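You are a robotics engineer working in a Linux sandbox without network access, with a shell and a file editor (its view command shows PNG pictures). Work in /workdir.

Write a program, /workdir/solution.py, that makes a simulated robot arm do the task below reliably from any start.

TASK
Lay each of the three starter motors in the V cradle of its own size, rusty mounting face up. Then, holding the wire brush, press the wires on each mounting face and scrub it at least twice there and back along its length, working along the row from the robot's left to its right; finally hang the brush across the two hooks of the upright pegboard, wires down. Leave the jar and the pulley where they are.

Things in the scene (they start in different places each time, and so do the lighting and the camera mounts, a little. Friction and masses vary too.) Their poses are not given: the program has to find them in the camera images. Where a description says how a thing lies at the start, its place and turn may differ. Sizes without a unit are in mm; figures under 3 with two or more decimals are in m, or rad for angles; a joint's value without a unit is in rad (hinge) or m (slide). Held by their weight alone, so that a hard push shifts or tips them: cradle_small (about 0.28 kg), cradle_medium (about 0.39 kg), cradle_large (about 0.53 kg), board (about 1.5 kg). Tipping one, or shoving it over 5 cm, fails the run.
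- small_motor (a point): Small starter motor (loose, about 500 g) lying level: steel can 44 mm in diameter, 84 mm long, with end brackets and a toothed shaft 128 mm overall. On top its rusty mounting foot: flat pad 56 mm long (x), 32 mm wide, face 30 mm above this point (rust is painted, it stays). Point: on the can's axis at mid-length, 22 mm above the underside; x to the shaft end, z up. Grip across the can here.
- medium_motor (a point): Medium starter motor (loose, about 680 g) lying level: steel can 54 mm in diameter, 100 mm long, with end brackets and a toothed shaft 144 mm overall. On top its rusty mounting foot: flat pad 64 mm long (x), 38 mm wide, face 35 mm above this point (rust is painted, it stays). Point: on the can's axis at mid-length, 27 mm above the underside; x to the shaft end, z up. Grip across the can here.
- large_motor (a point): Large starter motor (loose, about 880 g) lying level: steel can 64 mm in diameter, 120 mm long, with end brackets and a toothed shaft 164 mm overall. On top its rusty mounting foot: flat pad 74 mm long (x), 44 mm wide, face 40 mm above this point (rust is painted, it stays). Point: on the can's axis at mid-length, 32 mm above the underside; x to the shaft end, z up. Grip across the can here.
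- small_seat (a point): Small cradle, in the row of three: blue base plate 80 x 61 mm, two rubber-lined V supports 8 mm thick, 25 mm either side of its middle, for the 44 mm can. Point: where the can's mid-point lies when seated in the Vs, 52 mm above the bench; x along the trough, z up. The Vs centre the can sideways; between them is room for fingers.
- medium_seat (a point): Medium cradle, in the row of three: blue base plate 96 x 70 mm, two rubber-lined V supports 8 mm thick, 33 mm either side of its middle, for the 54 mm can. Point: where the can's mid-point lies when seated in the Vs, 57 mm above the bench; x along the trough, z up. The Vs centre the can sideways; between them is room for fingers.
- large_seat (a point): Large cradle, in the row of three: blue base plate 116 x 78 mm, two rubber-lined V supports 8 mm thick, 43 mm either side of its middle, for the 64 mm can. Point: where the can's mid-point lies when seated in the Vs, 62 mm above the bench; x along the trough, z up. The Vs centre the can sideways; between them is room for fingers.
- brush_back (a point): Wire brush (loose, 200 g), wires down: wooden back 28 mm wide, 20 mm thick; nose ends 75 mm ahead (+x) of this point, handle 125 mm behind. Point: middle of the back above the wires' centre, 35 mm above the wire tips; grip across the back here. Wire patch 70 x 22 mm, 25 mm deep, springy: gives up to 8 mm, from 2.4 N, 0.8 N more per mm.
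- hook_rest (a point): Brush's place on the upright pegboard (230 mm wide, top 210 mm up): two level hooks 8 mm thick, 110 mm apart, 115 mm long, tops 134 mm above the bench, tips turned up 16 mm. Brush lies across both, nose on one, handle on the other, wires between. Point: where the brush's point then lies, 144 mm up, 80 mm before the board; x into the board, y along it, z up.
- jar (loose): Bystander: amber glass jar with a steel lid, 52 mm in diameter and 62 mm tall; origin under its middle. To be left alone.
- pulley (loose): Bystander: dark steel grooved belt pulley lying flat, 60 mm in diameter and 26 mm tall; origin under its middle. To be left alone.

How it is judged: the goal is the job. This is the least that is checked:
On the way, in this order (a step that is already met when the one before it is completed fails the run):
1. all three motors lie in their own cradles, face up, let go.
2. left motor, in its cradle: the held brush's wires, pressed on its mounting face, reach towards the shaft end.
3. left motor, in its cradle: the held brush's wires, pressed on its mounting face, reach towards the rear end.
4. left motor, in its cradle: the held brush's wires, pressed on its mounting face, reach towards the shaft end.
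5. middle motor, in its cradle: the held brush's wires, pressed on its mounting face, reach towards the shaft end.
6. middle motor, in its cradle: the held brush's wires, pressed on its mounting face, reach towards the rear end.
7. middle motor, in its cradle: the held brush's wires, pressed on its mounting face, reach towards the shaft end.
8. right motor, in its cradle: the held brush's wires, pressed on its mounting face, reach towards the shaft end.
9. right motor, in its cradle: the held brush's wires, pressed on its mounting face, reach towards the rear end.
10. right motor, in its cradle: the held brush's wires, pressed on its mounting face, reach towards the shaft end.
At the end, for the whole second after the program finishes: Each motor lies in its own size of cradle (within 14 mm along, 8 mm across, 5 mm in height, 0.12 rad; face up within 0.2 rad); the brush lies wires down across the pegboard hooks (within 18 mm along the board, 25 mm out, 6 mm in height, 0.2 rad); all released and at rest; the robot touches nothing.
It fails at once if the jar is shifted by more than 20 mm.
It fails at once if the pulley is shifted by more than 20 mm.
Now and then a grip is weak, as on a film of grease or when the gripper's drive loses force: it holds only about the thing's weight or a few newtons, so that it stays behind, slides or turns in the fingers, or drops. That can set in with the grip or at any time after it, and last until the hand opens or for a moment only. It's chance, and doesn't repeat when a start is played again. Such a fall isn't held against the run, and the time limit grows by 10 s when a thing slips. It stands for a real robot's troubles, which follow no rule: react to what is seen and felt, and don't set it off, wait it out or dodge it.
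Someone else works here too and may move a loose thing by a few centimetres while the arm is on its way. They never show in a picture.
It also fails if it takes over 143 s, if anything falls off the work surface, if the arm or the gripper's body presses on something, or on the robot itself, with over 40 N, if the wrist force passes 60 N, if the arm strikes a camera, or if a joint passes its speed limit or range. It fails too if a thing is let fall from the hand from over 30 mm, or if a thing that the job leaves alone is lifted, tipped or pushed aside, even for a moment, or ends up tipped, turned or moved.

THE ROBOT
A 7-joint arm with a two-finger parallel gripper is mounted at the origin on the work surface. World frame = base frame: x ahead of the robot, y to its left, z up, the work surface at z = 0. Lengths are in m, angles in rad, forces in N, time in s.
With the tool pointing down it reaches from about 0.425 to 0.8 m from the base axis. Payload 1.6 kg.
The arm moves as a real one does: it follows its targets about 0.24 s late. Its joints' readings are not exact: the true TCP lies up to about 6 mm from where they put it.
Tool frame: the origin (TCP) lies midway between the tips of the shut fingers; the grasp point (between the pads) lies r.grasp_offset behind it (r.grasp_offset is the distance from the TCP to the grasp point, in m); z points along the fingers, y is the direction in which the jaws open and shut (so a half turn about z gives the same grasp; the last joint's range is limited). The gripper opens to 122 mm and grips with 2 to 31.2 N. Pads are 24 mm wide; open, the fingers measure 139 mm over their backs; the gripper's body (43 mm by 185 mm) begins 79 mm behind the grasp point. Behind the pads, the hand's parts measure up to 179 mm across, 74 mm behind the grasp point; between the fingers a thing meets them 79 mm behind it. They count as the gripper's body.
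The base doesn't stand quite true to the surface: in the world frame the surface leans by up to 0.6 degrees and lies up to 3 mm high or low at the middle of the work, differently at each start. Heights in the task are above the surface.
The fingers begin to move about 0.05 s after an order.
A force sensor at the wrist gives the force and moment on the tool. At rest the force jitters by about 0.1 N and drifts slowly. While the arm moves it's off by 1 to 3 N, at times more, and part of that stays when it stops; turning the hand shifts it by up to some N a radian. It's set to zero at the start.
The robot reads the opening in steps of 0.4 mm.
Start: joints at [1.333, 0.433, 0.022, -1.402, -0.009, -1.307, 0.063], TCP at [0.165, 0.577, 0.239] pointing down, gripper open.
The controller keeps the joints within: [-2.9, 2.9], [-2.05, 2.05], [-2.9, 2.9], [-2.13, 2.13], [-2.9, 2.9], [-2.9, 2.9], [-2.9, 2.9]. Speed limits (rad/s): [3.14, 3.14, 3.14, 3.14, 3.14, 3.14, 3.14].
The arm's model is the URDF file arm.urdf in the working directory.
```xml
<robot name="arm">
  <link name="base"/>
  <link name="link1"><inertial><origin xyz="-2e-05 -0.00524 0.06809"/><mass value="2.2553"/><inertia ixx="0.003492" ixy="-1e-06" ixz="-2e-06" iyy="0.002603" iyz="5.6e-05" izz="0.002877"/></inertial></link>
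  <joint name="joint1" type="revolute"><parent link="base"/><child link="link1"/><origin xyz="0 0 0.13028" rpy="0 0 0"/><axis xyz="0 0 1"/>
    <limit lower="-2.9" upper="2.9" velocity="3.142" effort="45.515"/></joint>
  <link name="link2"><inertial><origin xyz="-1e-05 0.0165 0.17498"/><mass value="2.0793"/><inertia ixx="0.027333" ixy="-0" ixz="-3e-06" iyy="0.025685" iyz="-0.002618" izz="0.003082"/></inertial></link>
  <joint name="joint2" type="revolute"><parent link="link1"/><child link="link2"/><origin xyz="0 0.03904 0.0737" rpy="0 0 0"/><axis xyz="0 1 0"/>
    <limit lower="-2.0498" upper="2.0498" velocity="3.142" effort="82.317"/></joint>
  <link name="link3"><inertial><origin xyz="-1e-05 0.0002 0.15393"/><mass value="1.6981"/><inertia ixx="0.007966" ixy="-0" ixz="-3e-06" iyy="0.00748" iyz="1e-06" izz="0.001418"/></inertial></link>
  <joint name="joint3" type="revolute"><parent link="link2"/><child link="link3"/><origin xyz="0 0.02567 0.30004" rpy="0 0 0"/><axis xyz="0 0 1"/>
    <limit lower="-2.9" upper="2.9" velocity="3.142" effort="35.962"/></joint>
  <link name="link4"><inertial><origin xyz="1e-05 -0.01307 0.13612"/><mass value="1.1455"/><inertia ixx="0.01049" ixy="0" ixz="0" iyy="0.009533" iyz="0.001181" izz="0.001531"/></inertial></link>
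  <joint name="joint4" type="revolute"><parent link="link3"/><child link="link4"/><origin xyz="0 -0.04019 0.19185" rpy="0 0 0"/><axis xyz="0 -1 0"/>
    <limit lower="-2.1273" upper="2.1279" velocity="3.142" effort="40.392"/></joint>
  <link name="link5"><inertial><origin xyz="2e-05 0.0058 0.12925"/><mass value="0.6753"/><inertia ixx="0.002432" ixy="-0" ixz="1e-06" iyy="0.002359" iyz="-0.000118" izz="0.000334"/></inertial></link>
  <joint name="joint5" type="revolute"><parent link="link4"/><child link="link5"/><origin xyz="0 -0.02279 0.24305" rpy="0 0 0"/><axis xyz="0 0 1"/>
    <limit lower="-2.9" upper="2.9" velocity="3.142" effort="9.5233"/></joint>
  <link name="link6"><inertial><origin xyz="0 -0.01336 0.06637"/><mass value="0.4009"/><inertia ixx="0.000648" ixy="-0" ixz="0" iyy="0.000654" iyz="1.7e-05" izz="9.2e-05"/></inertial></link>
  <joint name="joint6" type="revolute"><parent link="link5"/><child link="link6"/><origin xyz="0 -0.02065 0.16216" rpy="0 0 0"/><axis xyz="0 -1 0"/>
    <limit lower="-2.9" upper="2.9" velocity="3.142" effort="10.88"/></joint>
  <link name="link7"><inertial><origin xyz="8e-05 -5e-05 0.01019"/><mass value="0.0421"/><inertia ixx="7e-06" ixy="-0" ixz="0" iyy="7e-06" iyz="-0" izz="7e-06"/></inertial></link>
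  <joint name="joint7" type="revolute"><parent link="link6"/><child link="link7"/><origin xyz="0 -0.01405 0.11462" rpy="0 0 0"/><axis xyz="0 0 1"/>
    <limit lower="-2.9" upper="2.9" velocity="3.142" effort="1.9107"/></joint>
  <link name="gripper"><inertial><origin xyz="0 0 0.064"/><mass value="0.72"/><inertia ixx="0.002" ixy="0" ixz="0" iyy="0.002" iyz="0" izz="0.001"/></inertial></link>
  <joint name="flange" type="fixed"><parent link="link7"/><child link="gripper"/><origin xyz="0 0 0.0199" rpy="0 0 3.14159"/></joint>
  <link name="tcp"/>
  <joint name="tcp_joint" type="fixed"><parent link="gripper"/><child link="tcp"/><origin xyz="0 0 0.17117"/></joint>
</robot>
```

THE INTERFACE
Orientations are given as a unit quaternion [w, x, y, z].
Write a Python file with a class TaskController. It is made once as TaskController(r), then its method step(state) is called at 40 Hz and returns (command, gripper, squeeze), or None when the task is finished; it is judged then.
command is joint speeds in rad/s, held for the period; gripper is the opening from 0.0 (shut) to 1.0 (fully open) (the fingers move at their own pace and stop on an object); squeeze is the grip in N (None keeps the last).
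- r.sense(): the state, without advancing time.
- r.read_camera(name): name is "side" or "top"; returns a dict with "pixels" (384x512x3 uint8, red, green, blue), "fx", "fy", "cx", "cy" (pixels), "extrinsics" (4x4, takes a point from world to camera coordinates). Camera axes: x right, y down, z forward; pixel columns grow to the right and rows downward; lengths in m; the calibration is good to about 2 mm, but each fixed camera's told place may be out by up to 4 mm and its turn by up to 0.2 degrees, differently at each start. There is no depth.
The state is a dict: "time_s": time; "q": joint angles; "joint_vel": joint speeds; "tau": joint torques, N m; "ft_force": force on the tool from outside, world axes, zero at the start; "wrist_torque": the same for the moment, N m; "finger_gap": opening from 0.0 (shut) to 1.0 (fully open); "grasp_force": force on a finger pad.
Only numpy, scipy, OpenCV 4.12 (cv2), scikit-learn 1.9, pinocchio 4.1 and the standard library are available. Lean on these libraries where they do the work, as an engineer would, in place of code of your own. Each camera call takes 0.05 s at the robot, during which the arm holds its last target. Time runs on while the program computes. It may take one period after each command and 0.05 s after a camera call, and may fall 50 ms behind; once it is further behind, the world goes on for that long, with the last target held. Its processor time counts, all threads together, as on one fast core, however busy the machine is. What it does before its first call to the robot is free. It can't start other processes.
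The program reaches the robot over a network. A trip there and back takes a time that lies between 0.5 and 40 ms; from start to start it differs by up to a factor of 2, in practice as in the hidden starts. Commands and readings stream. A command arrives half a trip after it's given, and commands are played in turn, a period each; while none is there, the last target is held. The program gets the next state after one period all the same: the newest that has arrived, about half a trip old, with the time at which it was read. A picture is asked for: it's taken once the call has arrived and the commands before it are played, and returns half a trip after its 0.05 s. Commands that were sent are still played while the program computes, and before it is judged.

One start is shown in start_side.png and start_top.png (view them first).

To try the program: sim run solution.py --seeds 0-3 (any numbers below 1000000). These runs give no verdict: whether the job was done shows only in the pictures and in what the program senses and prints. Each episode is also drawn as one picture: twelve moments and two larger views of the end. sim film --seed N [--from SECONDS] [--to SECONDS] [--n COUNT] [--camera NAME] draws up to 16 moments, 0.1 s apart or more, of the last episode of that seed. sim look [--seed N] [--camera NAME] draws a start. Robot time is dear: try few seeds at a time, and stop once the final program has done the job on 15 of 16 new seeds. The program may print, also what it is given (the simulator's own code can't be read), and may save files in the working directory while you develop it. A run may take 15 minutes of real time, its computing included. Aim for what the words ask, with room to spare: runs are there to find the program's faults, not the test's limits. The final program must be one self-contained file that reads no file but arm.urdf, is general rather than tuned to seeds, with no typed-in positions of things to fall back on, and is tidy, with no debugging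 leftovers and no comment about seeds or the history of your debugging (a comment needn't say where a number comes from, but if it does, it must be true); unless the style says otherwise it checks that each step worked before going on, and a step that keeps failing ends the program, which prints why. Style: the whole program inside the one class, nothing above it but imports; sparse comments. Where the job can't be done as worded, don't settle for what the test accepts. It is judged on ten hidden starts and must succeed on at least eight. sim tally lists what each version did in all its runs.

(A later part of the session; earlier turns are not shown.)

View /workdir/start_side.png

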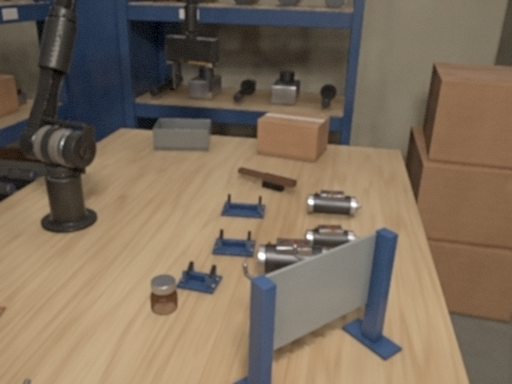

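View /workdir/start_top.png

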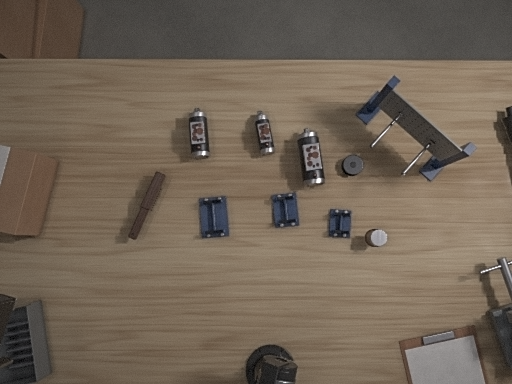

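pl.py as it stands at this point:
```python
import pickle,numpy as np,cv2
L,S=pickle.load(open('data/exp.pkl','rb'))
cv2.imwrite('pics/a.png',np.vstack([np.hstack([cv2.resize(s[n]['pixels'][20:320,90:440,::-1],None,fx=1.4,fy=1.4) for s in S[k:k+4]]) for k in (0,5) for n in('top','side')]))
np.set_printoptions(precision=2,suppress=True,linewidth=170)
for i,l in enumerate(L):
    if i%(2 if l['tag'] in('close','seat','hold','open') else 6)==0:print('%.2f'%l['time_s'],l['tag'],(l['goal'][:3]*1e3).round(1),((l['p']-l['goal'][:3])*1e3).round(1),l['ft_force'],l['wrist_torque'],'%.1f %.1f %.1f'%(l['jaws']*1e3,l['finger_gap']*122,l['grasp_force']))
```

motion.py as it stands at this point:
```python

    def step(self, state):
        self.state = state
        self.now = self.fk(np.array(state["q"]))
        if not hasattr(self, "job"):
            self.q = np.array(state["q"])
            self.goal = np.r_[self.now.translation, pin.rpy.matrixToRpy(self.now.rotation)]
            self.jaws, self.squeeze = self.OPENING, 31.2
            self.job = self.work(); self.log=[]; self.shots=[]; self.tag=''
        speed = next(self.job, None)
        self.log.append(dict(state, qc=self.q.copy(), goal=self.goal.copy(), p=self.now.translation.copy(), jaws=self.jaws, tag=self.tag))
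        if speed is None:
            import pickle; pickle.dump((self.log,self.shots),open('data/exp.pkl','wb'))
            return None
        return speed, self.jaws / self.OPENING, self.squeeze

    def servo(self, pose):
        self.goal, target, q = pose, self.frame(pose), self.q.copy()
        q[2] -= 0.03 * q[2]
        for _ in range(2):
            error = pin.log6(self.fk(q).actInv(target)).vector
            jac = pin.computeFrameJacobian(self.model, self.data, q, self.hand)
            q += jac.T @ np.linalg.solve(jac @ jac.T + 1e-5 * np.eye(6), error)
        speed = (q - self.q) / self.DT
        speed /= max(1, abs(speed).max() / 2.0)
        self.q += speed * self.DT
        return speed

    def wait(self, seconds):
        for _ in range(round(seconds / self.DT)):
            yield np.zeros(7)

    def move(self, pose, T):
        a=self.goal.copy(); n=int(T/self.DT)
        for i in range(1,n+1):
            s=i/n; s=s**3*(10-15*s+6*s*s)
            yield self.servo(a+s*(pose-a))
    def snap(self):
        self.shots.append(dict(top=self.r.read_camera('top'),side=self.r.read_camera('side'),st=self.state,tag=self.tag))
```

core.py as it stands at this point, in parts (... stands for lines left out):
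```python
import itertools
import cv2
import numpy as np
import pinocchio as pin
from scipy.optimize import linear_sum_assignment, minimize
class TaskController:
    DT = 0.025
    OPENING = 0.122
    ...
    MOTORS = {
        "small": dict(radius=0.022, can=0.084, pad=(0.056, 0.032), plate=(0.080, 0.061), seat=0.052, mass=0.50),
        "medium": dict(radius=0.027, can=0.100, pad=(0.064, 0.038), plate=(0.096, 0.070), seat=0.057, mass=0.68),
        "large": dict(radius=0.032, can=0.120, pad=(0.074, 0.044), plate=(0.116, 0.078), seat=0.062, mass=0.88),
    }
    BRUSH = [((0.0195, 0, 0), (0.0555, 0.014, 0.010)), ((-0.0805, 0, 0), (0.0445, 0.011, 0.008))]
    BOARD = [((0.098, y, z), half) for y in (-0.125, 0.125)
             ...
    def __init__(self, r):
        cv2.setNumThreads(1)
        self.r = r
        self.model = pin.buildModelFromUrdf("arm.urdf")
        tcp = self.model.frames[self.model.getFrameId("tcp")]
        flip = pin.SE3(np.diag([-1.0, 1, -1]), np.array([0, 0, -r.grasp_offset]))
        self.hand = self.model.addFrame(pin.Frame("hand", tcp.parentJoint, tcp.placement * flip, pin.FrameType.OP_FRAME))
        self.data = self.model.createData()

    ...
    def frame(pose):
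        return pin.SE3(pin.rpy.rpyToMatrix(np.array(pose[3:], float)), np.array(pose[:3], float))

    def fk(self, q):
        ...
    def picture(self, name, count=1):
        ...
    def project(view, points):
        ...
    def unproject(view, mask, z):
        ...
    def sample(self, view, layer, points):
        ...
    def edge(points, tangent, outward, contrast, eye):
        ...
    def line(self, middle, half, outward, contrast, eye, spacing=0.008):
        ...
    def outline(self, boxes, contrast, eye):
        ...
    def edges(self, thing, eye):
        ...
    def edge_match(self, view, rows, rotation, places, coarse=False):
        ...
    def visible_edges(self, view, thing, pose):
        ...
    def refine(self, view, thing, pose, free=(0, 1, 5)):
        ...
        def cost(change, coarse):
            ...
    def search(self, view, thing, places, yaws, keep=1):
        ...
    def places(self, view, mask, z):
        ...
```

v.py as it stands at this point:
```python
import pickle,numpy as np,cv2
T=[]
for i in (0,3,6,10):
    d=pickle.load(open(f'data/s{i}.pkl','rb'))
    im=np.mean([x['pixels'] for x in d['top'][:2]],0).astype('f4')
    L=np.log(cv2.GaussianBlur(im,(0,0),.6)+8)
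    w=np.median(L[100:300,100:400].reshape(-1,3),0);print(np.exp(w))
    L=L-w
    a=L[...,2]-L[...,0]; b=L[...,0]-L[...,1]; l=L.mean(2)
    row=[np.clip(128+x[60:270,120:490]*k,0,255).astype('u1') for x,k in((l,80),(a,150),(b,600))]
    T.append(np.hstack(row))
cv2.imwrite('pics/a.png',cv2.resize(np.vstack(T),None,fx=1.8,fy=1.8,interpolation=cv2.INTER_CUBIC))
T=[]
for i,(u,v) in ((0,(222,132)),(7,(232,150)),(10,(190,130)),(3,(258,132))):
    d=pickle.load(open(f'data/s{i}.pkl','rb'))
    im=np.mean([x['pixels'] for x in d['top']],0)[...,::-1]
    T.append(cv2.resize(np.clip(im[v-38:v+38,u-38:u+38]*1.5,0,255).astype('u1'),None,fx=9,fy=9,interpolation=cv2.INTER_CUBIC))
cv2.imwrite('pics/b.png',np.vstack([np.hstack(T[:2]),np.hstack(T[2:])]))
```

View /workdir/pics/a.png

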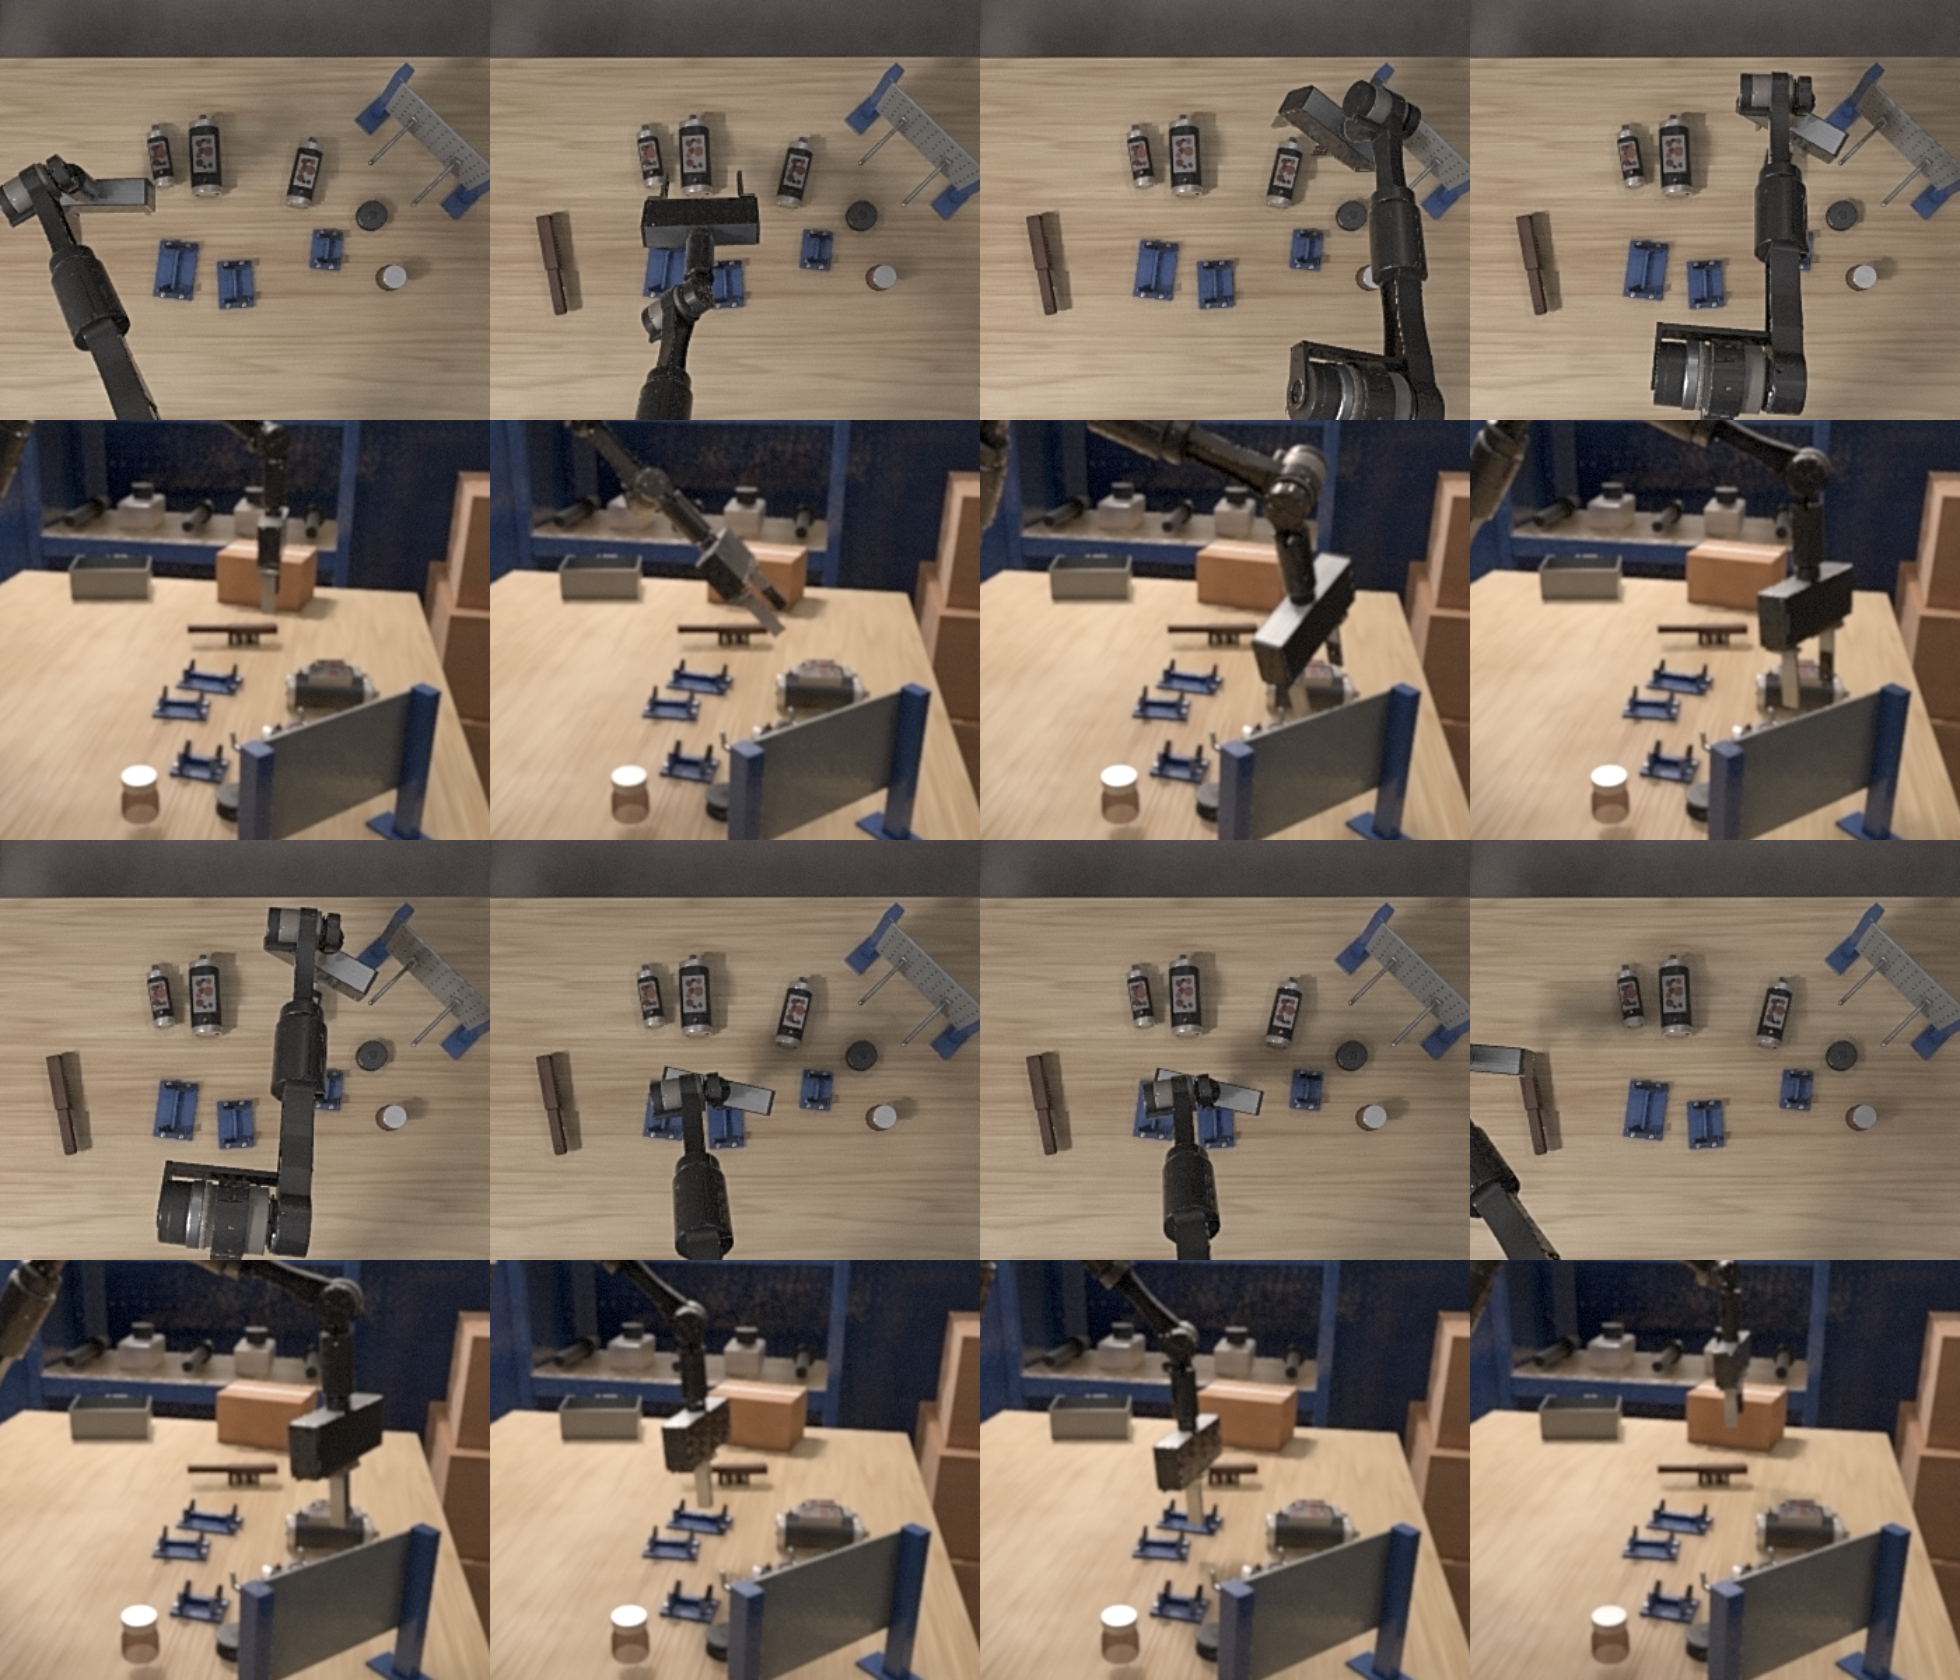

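```bash
cd /workdir; cp data/exp.pkl data/exp1.pkl; cat > plot.py <<'E'
import numpy as np,cv2
COL=[(200,0,0),(0,140,0),(0,0,220),(150,0,150),(0,140,200),(120,120,0),(0,0,0)]
def plot(t,panels,name='pics/a.png',tags=None,W=1800,H=220):
    O=[];t=np.array(t);X=(50+(t-t[0])/(t[-1]-t[0])*(W-60)).astype(int)
    for title,Y in panels:
        Y=np.array(Y,float).reshape(len(t),-1);im=np.full((H,W,3),255,'u1');lo,hi=np.nanmin(Y),np.nanmax(Y)+1e-9
        f=lambda y:(H-12-(y-lo)/(hi-lo)*(H-30)).astype(int)
        for y in np.linspace(lo,hi,5):cv2.line(im,(50,f(y)),(W,f(y)),(225,)*3);cv2.putText(im,'%.3g'%y,(0,f(y)+4),0,.4,(0,0,0))
        st=max(1,int((t[-1]-t[0])/30))
        for s in range(int(t[0])+1,int(t[-1])+1,st):
            x=int(np.interp(s,t,X));cv2.line(im,(x,0),(x,H),(225,)*3);cv2.putText(im,str(s),(x,H-2),0,.4,(0,0,0))
        for k in range(Y.shape[1]):cv2.polylines(im,[np.c_[X,f(Y[:,k])].astype('i4')],False,COL[k%7],1,cv2.LINE_AA)
        cv2.putText(im,title,(55,12),0,.5,(0,0,0))
        if tags and not O:
            n=0
            for i in range(1,len(t)):
                if tags[i]!=tags[i-1]:cv2.putText(im,'|'+tags[i],(X[i],28+12*(n%4)),0,.4,(0,0,0));n+=1
        O.append(im)
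    cv2.imwrite(name,np.vstack(O))
E
cat > pl.py <<'E'
import pickle,numpy as np
from plot import plot
L,S=pickle.load(open('data/exp.pkl','rb'));g=lambda k:np.array([l[k] for l in L])
plot(g('time_s'),[('j%d'%(j+1),np.c_[g('qc')[:,j],g('q')[:,j]]) for j in range(7)]+[('v',g('joint_vel'))],tags=list(g('tag')))
np.set_printoptions(precision=4,suppress=True,linewidth=170)
for i in range(1,len(L)):
    if L[i]['tag']!=L[i-1]['tag']:print(L[i-1]['tag'],L[i-1]['q']-L[i-1]['qc'])
E
python pl.py
```

View /workdir/pics/a.png

```text
 [ 0.0002 -0.0004 -0.0001  0.0003 -0.0002  0.0004  0.    ]
h0 [ 0.002  -0.0099 -0.0036  0.0006 -0.0038 -0.0006 -0.001 ]
h1 [-0.0009 -0.01   -0.003   0.0904 -0.0041 -0.0029 -0.0007]
h2 [ 0.0066 -0.0102 -0.0025  0.088  -0.005   0.0001  0.2757]
h3 [-0.0014 -0.0061 -0.0032  0.0898 -0.002  -0.0009  0.2779]
down [ 0.     -0.0097 -0.004   0.09   -0.0038 -0.001   0.2823]
close [ 0.0002 -0.015  -0.0113  0.0965 -0.0129 -0.0052  0.2907]
lift [ 0.0021 -0.0091 -0.0038  0.0896 -0.0036 -0.0007  0.2823]
carry [ 0.0001 -0.0098 -0.0041  0.0901 -0.0038 -0.0012  0.283 ]
seat [-0.0004 -0.0144 -0.0035  0.0918 -0.004  -0.0077  0.2825]
hold [ 0.0001 -0.0096 -0.0041  0.0899 -0.0037 -0.001   0.2822]
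open [ 0.0001 -0.0095 -0.0041  0.0899 -0.0037 -0.0009  0.2822]
up [ 0.0001  0.0319 -0.0045  0.053  -0.004   0.0692  0.2825]
```

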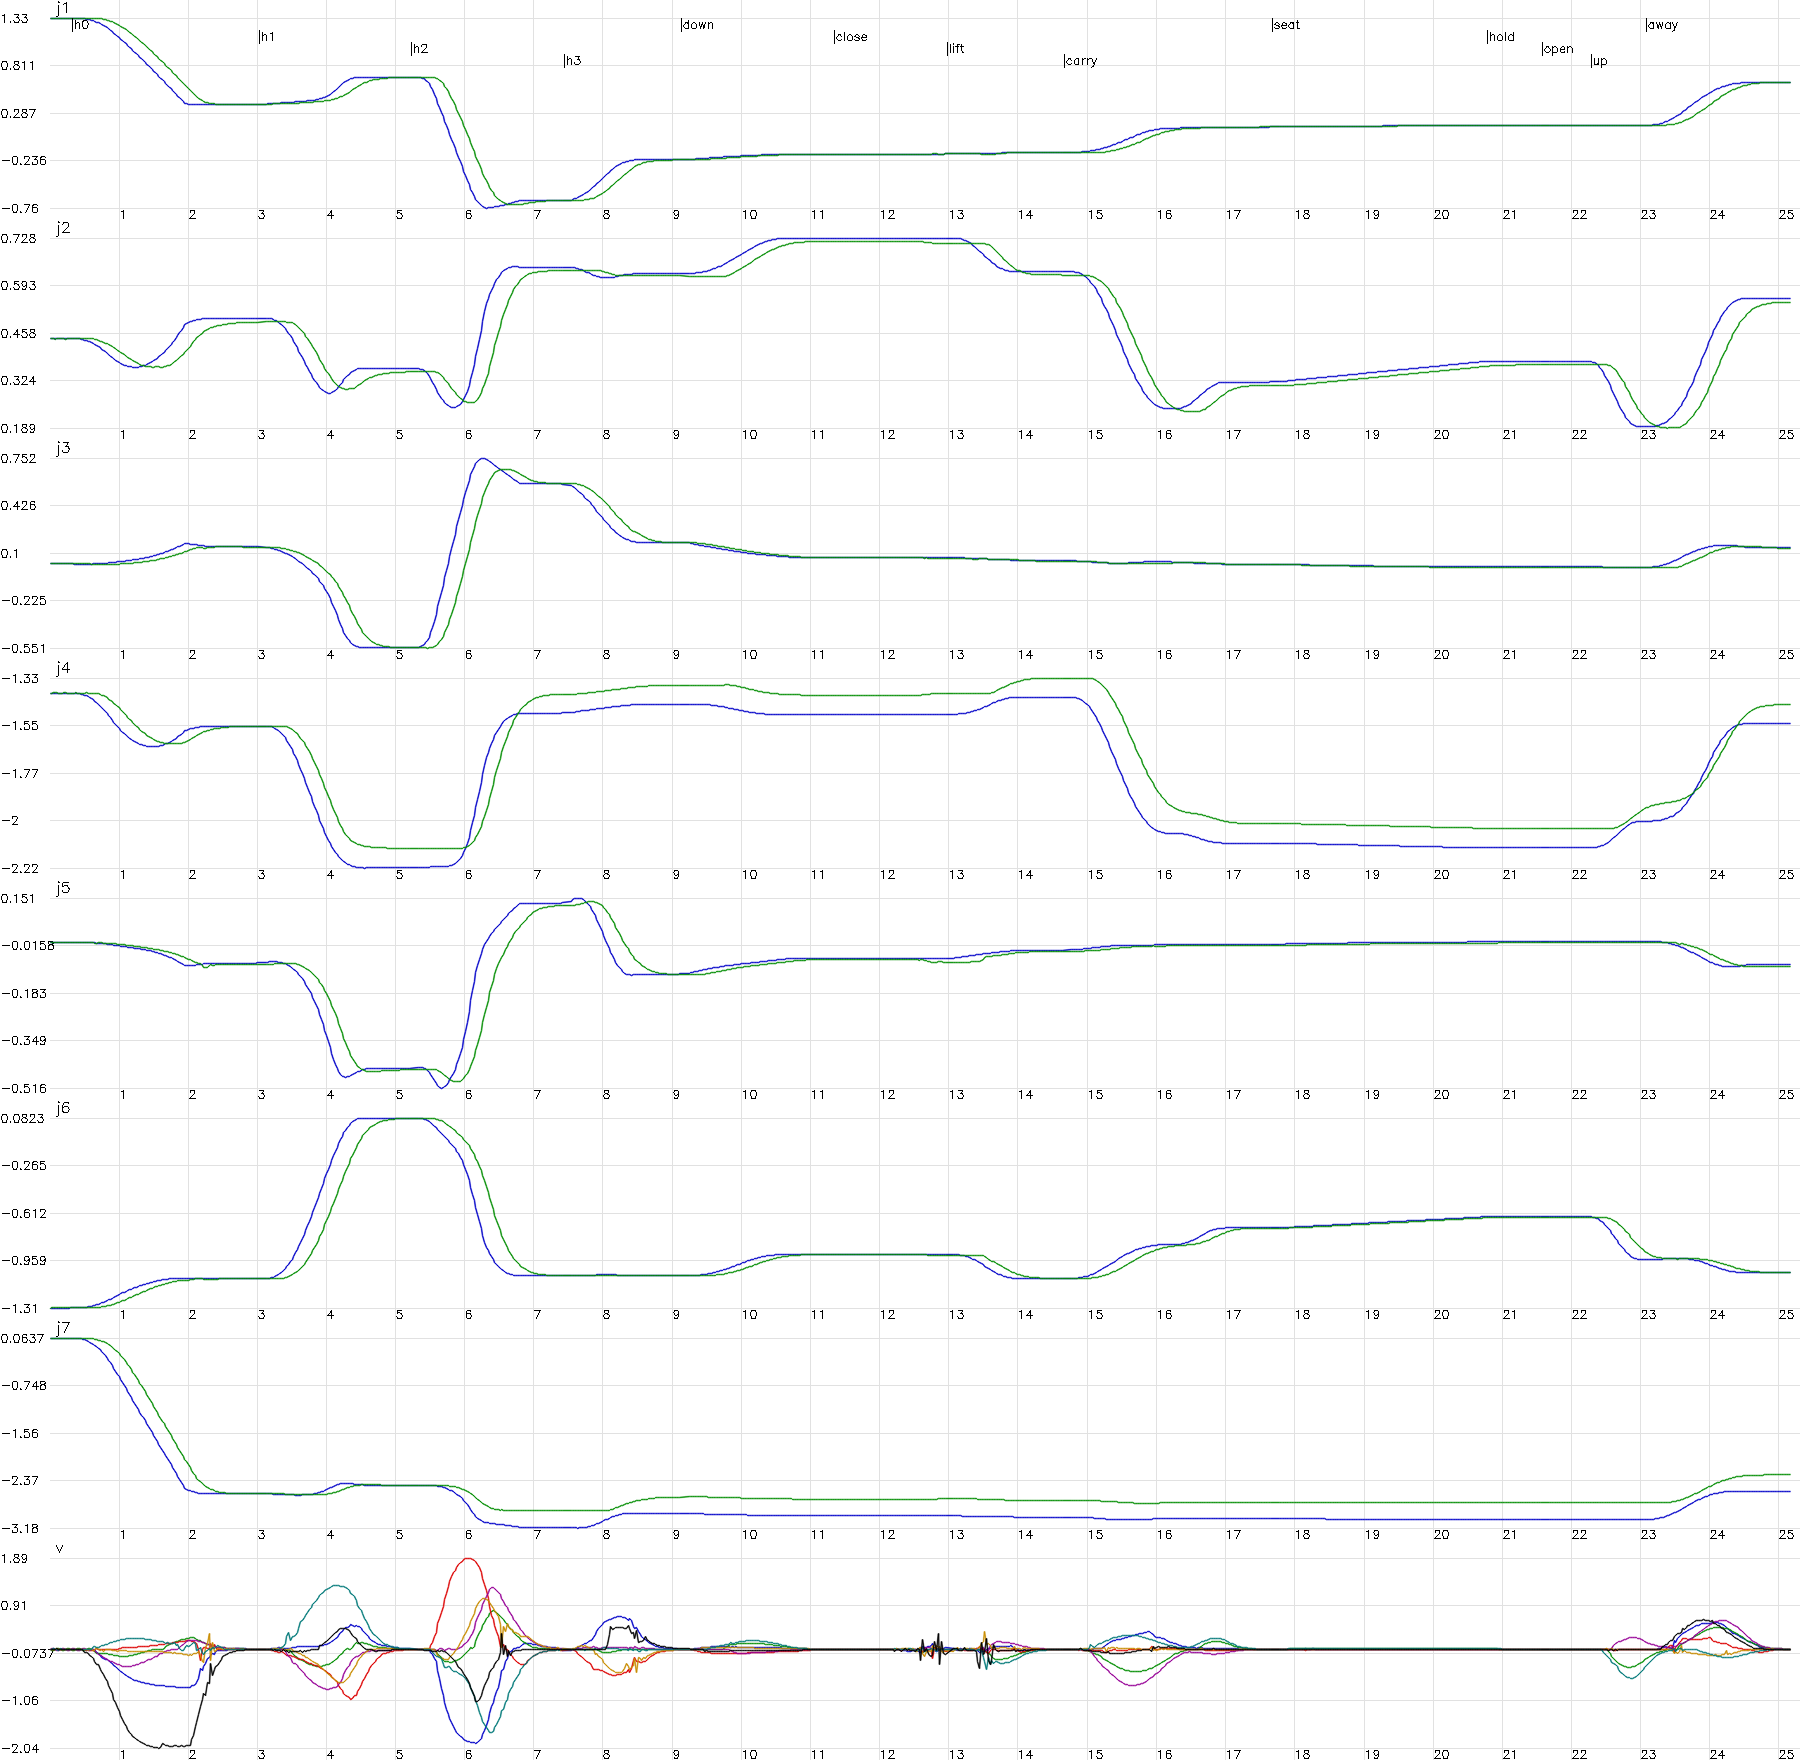

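```bash
cd /workdir; sed -i 's/np.diag(\[-1.0, 1, -1\])/np.diag([1.0, -1, -1])/' core.py
python - <<'E'
s=open('motion.py').read()
s=s.replace("pin.rpy.matrixToRpy(self.now.rotation)]","pin.rpy.matrixToRpy(self.now.rotation),self.q[0]-np.arctan2(*self.now.translation[1::-1])]")
s=s.replace("q[2] -= 0.03 * q[2]","q[0]=np.arctan2(pose[1],pose[0])+pose[6]")
s=s.replace("self.data, q, self.hand)","self.data, q, self.hand)[:,1:]").replace("q += jac.T","q[1:] += jac.T")
open('motion.py','w').write(s)
s=open('core.py').read().replace("pose[3:], float","pose[3:6], float");open('core.py','w').write(s)
E
cat > exp1.py <<'E'
    def work(self):
        Z=np.eye(7)[2];X=np.eye(7)[0]
        m=np.array([.6441,-.1104,.029,0,.12,-.2411,-.7]); c=np.array([.4239,.0318,.059,0,.12,.0476,0])
        b=np.array([.4884,.3807,.037,0,0,.2,.5])
        yield from self.wait(.1)
        self.tag='h0'; yield from self.move(np.array([.68,.184,.11,0,.12,.175,.7]),2.2); yield from self.wait(1.2); self.snap()
        self.q=np.array(self.state['q'])
        self.jaws=.09
        self.tag='h3'; yield from self.move(m+.08*Z,2.2); yield from self.wait(.8); self.snap()
        self.tag='down'; yield from self.move(m,1.5); yield from self.wait(.6); self.snap()
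        self.tag='close'
        for i in range(45):
            self.jaws-=.001; yield np.zeros(7)
        self.jaws=0; yield from self.wait(.5); self.snap()
        self.tag='lift'; yield from self.move(m+.09*Z,1); yield from self.wait(.6); self.snap()
        self.tag='carry'; yield from self.move(c+.06*Z,1.5); yield from self.move(c+.015*Z,.8); yield from self.wait(.6); self.snap()
        self.tag='seat'
        for i in range(120):
            yield self.servo(self.goal-Z*.0003)
            if self.state['ft_force'][2]>2:break
        self.tag='hold';yield from self.wait(.8)
        self.tag='open';self.jaws=.08;yield from self.wait(.6)
        self.tag='up';yield from self.move(c+.1*Z,.8)
        self.tag='away';yield from self.move(b+.07*Z,1.5);yield from self.wait(.6); self.snap()
        self.tag='down'; yield from self.move(b,1.2); yield from self.wait(.6)
        self.jaws=0; yield from self.wait(.7); self.snap()
        self.tag='lift'; yield from self.move(b+.12*Z,1); yield from self.wait(.6); self.snap()
        s=c+(.035+.035)*Z; s[4]=0
        self.tag='over'; yield from self.move(s+.015*Z,1.5); yield from self.wait(.6); self.snap()
        f0=self.state['ft_force'][2]; self.tag='press'
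        for i in range(120):
            yield self.servo(self.goal-Z*.00025)
            if self.state['ft_force'][2]>f0+3:break
        yield from self.wait(.8); s=self.goal.copy(); self.tag='scrub'
        for a,T in((1,.7),(-1,1),(1,1),(-1,1.5),(1,1.5),(0,.7)): yield from self.move(s+a*.025*X,T)
        yield from self.wait(.6);self.snap()
        self.tag='up'; yield from self.move(s+.05*Z,.7);yield from self.move(b+.15*Z,1.5);yield from self.wait(.4);self.snap()
E
cat core.py motion.py exp1.py > run.py; sim run run.py --seeds 0
cat > pl.py <<'E'
import pickle,numpy as np,cv2
from plot import plot
L,S=pickle.load(open('data/exp.pkl','rb'));g=lambda k:np.array([l[k] for l in L])
lag=np.roll(g('goal')[:,:3],11,0)
plot(g('time_s'),[('z',np.c_[g('goal')[:,2],g('p')[:,2]].clip(0,.16)),('err',(1e3*(g('p')-lag)).clip(-8,8)),('F',g('ft_force')),('M',g('wrist_torque')),('gap,gf',np.c_[g('finger_gap')*122,g('grasp_force')])],tags=list(g('tag')),name='pics/b.png',H=300)
cv2.imwrite('pics/a.png',np.vstack([np.hstack([s[n]['pixels'][20:320,10:470,::-1] for s in S[k:k+4]]) for k in (0,4,8) for n in('top','side')]))
E
python pl.py
```

View /workdir/pics/a.png

View /workdir/pics/b.png

```text
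seed 0: ran (41.5 s)
  peaks (forces smoothed over 0.04 s; joint_speed as a share of its limit): {'wrist_N': 13.32, 'joint_speed': 0.63}
seed 0 drawn, picture: /workdir/pics/film_14_0.png
1 run
```

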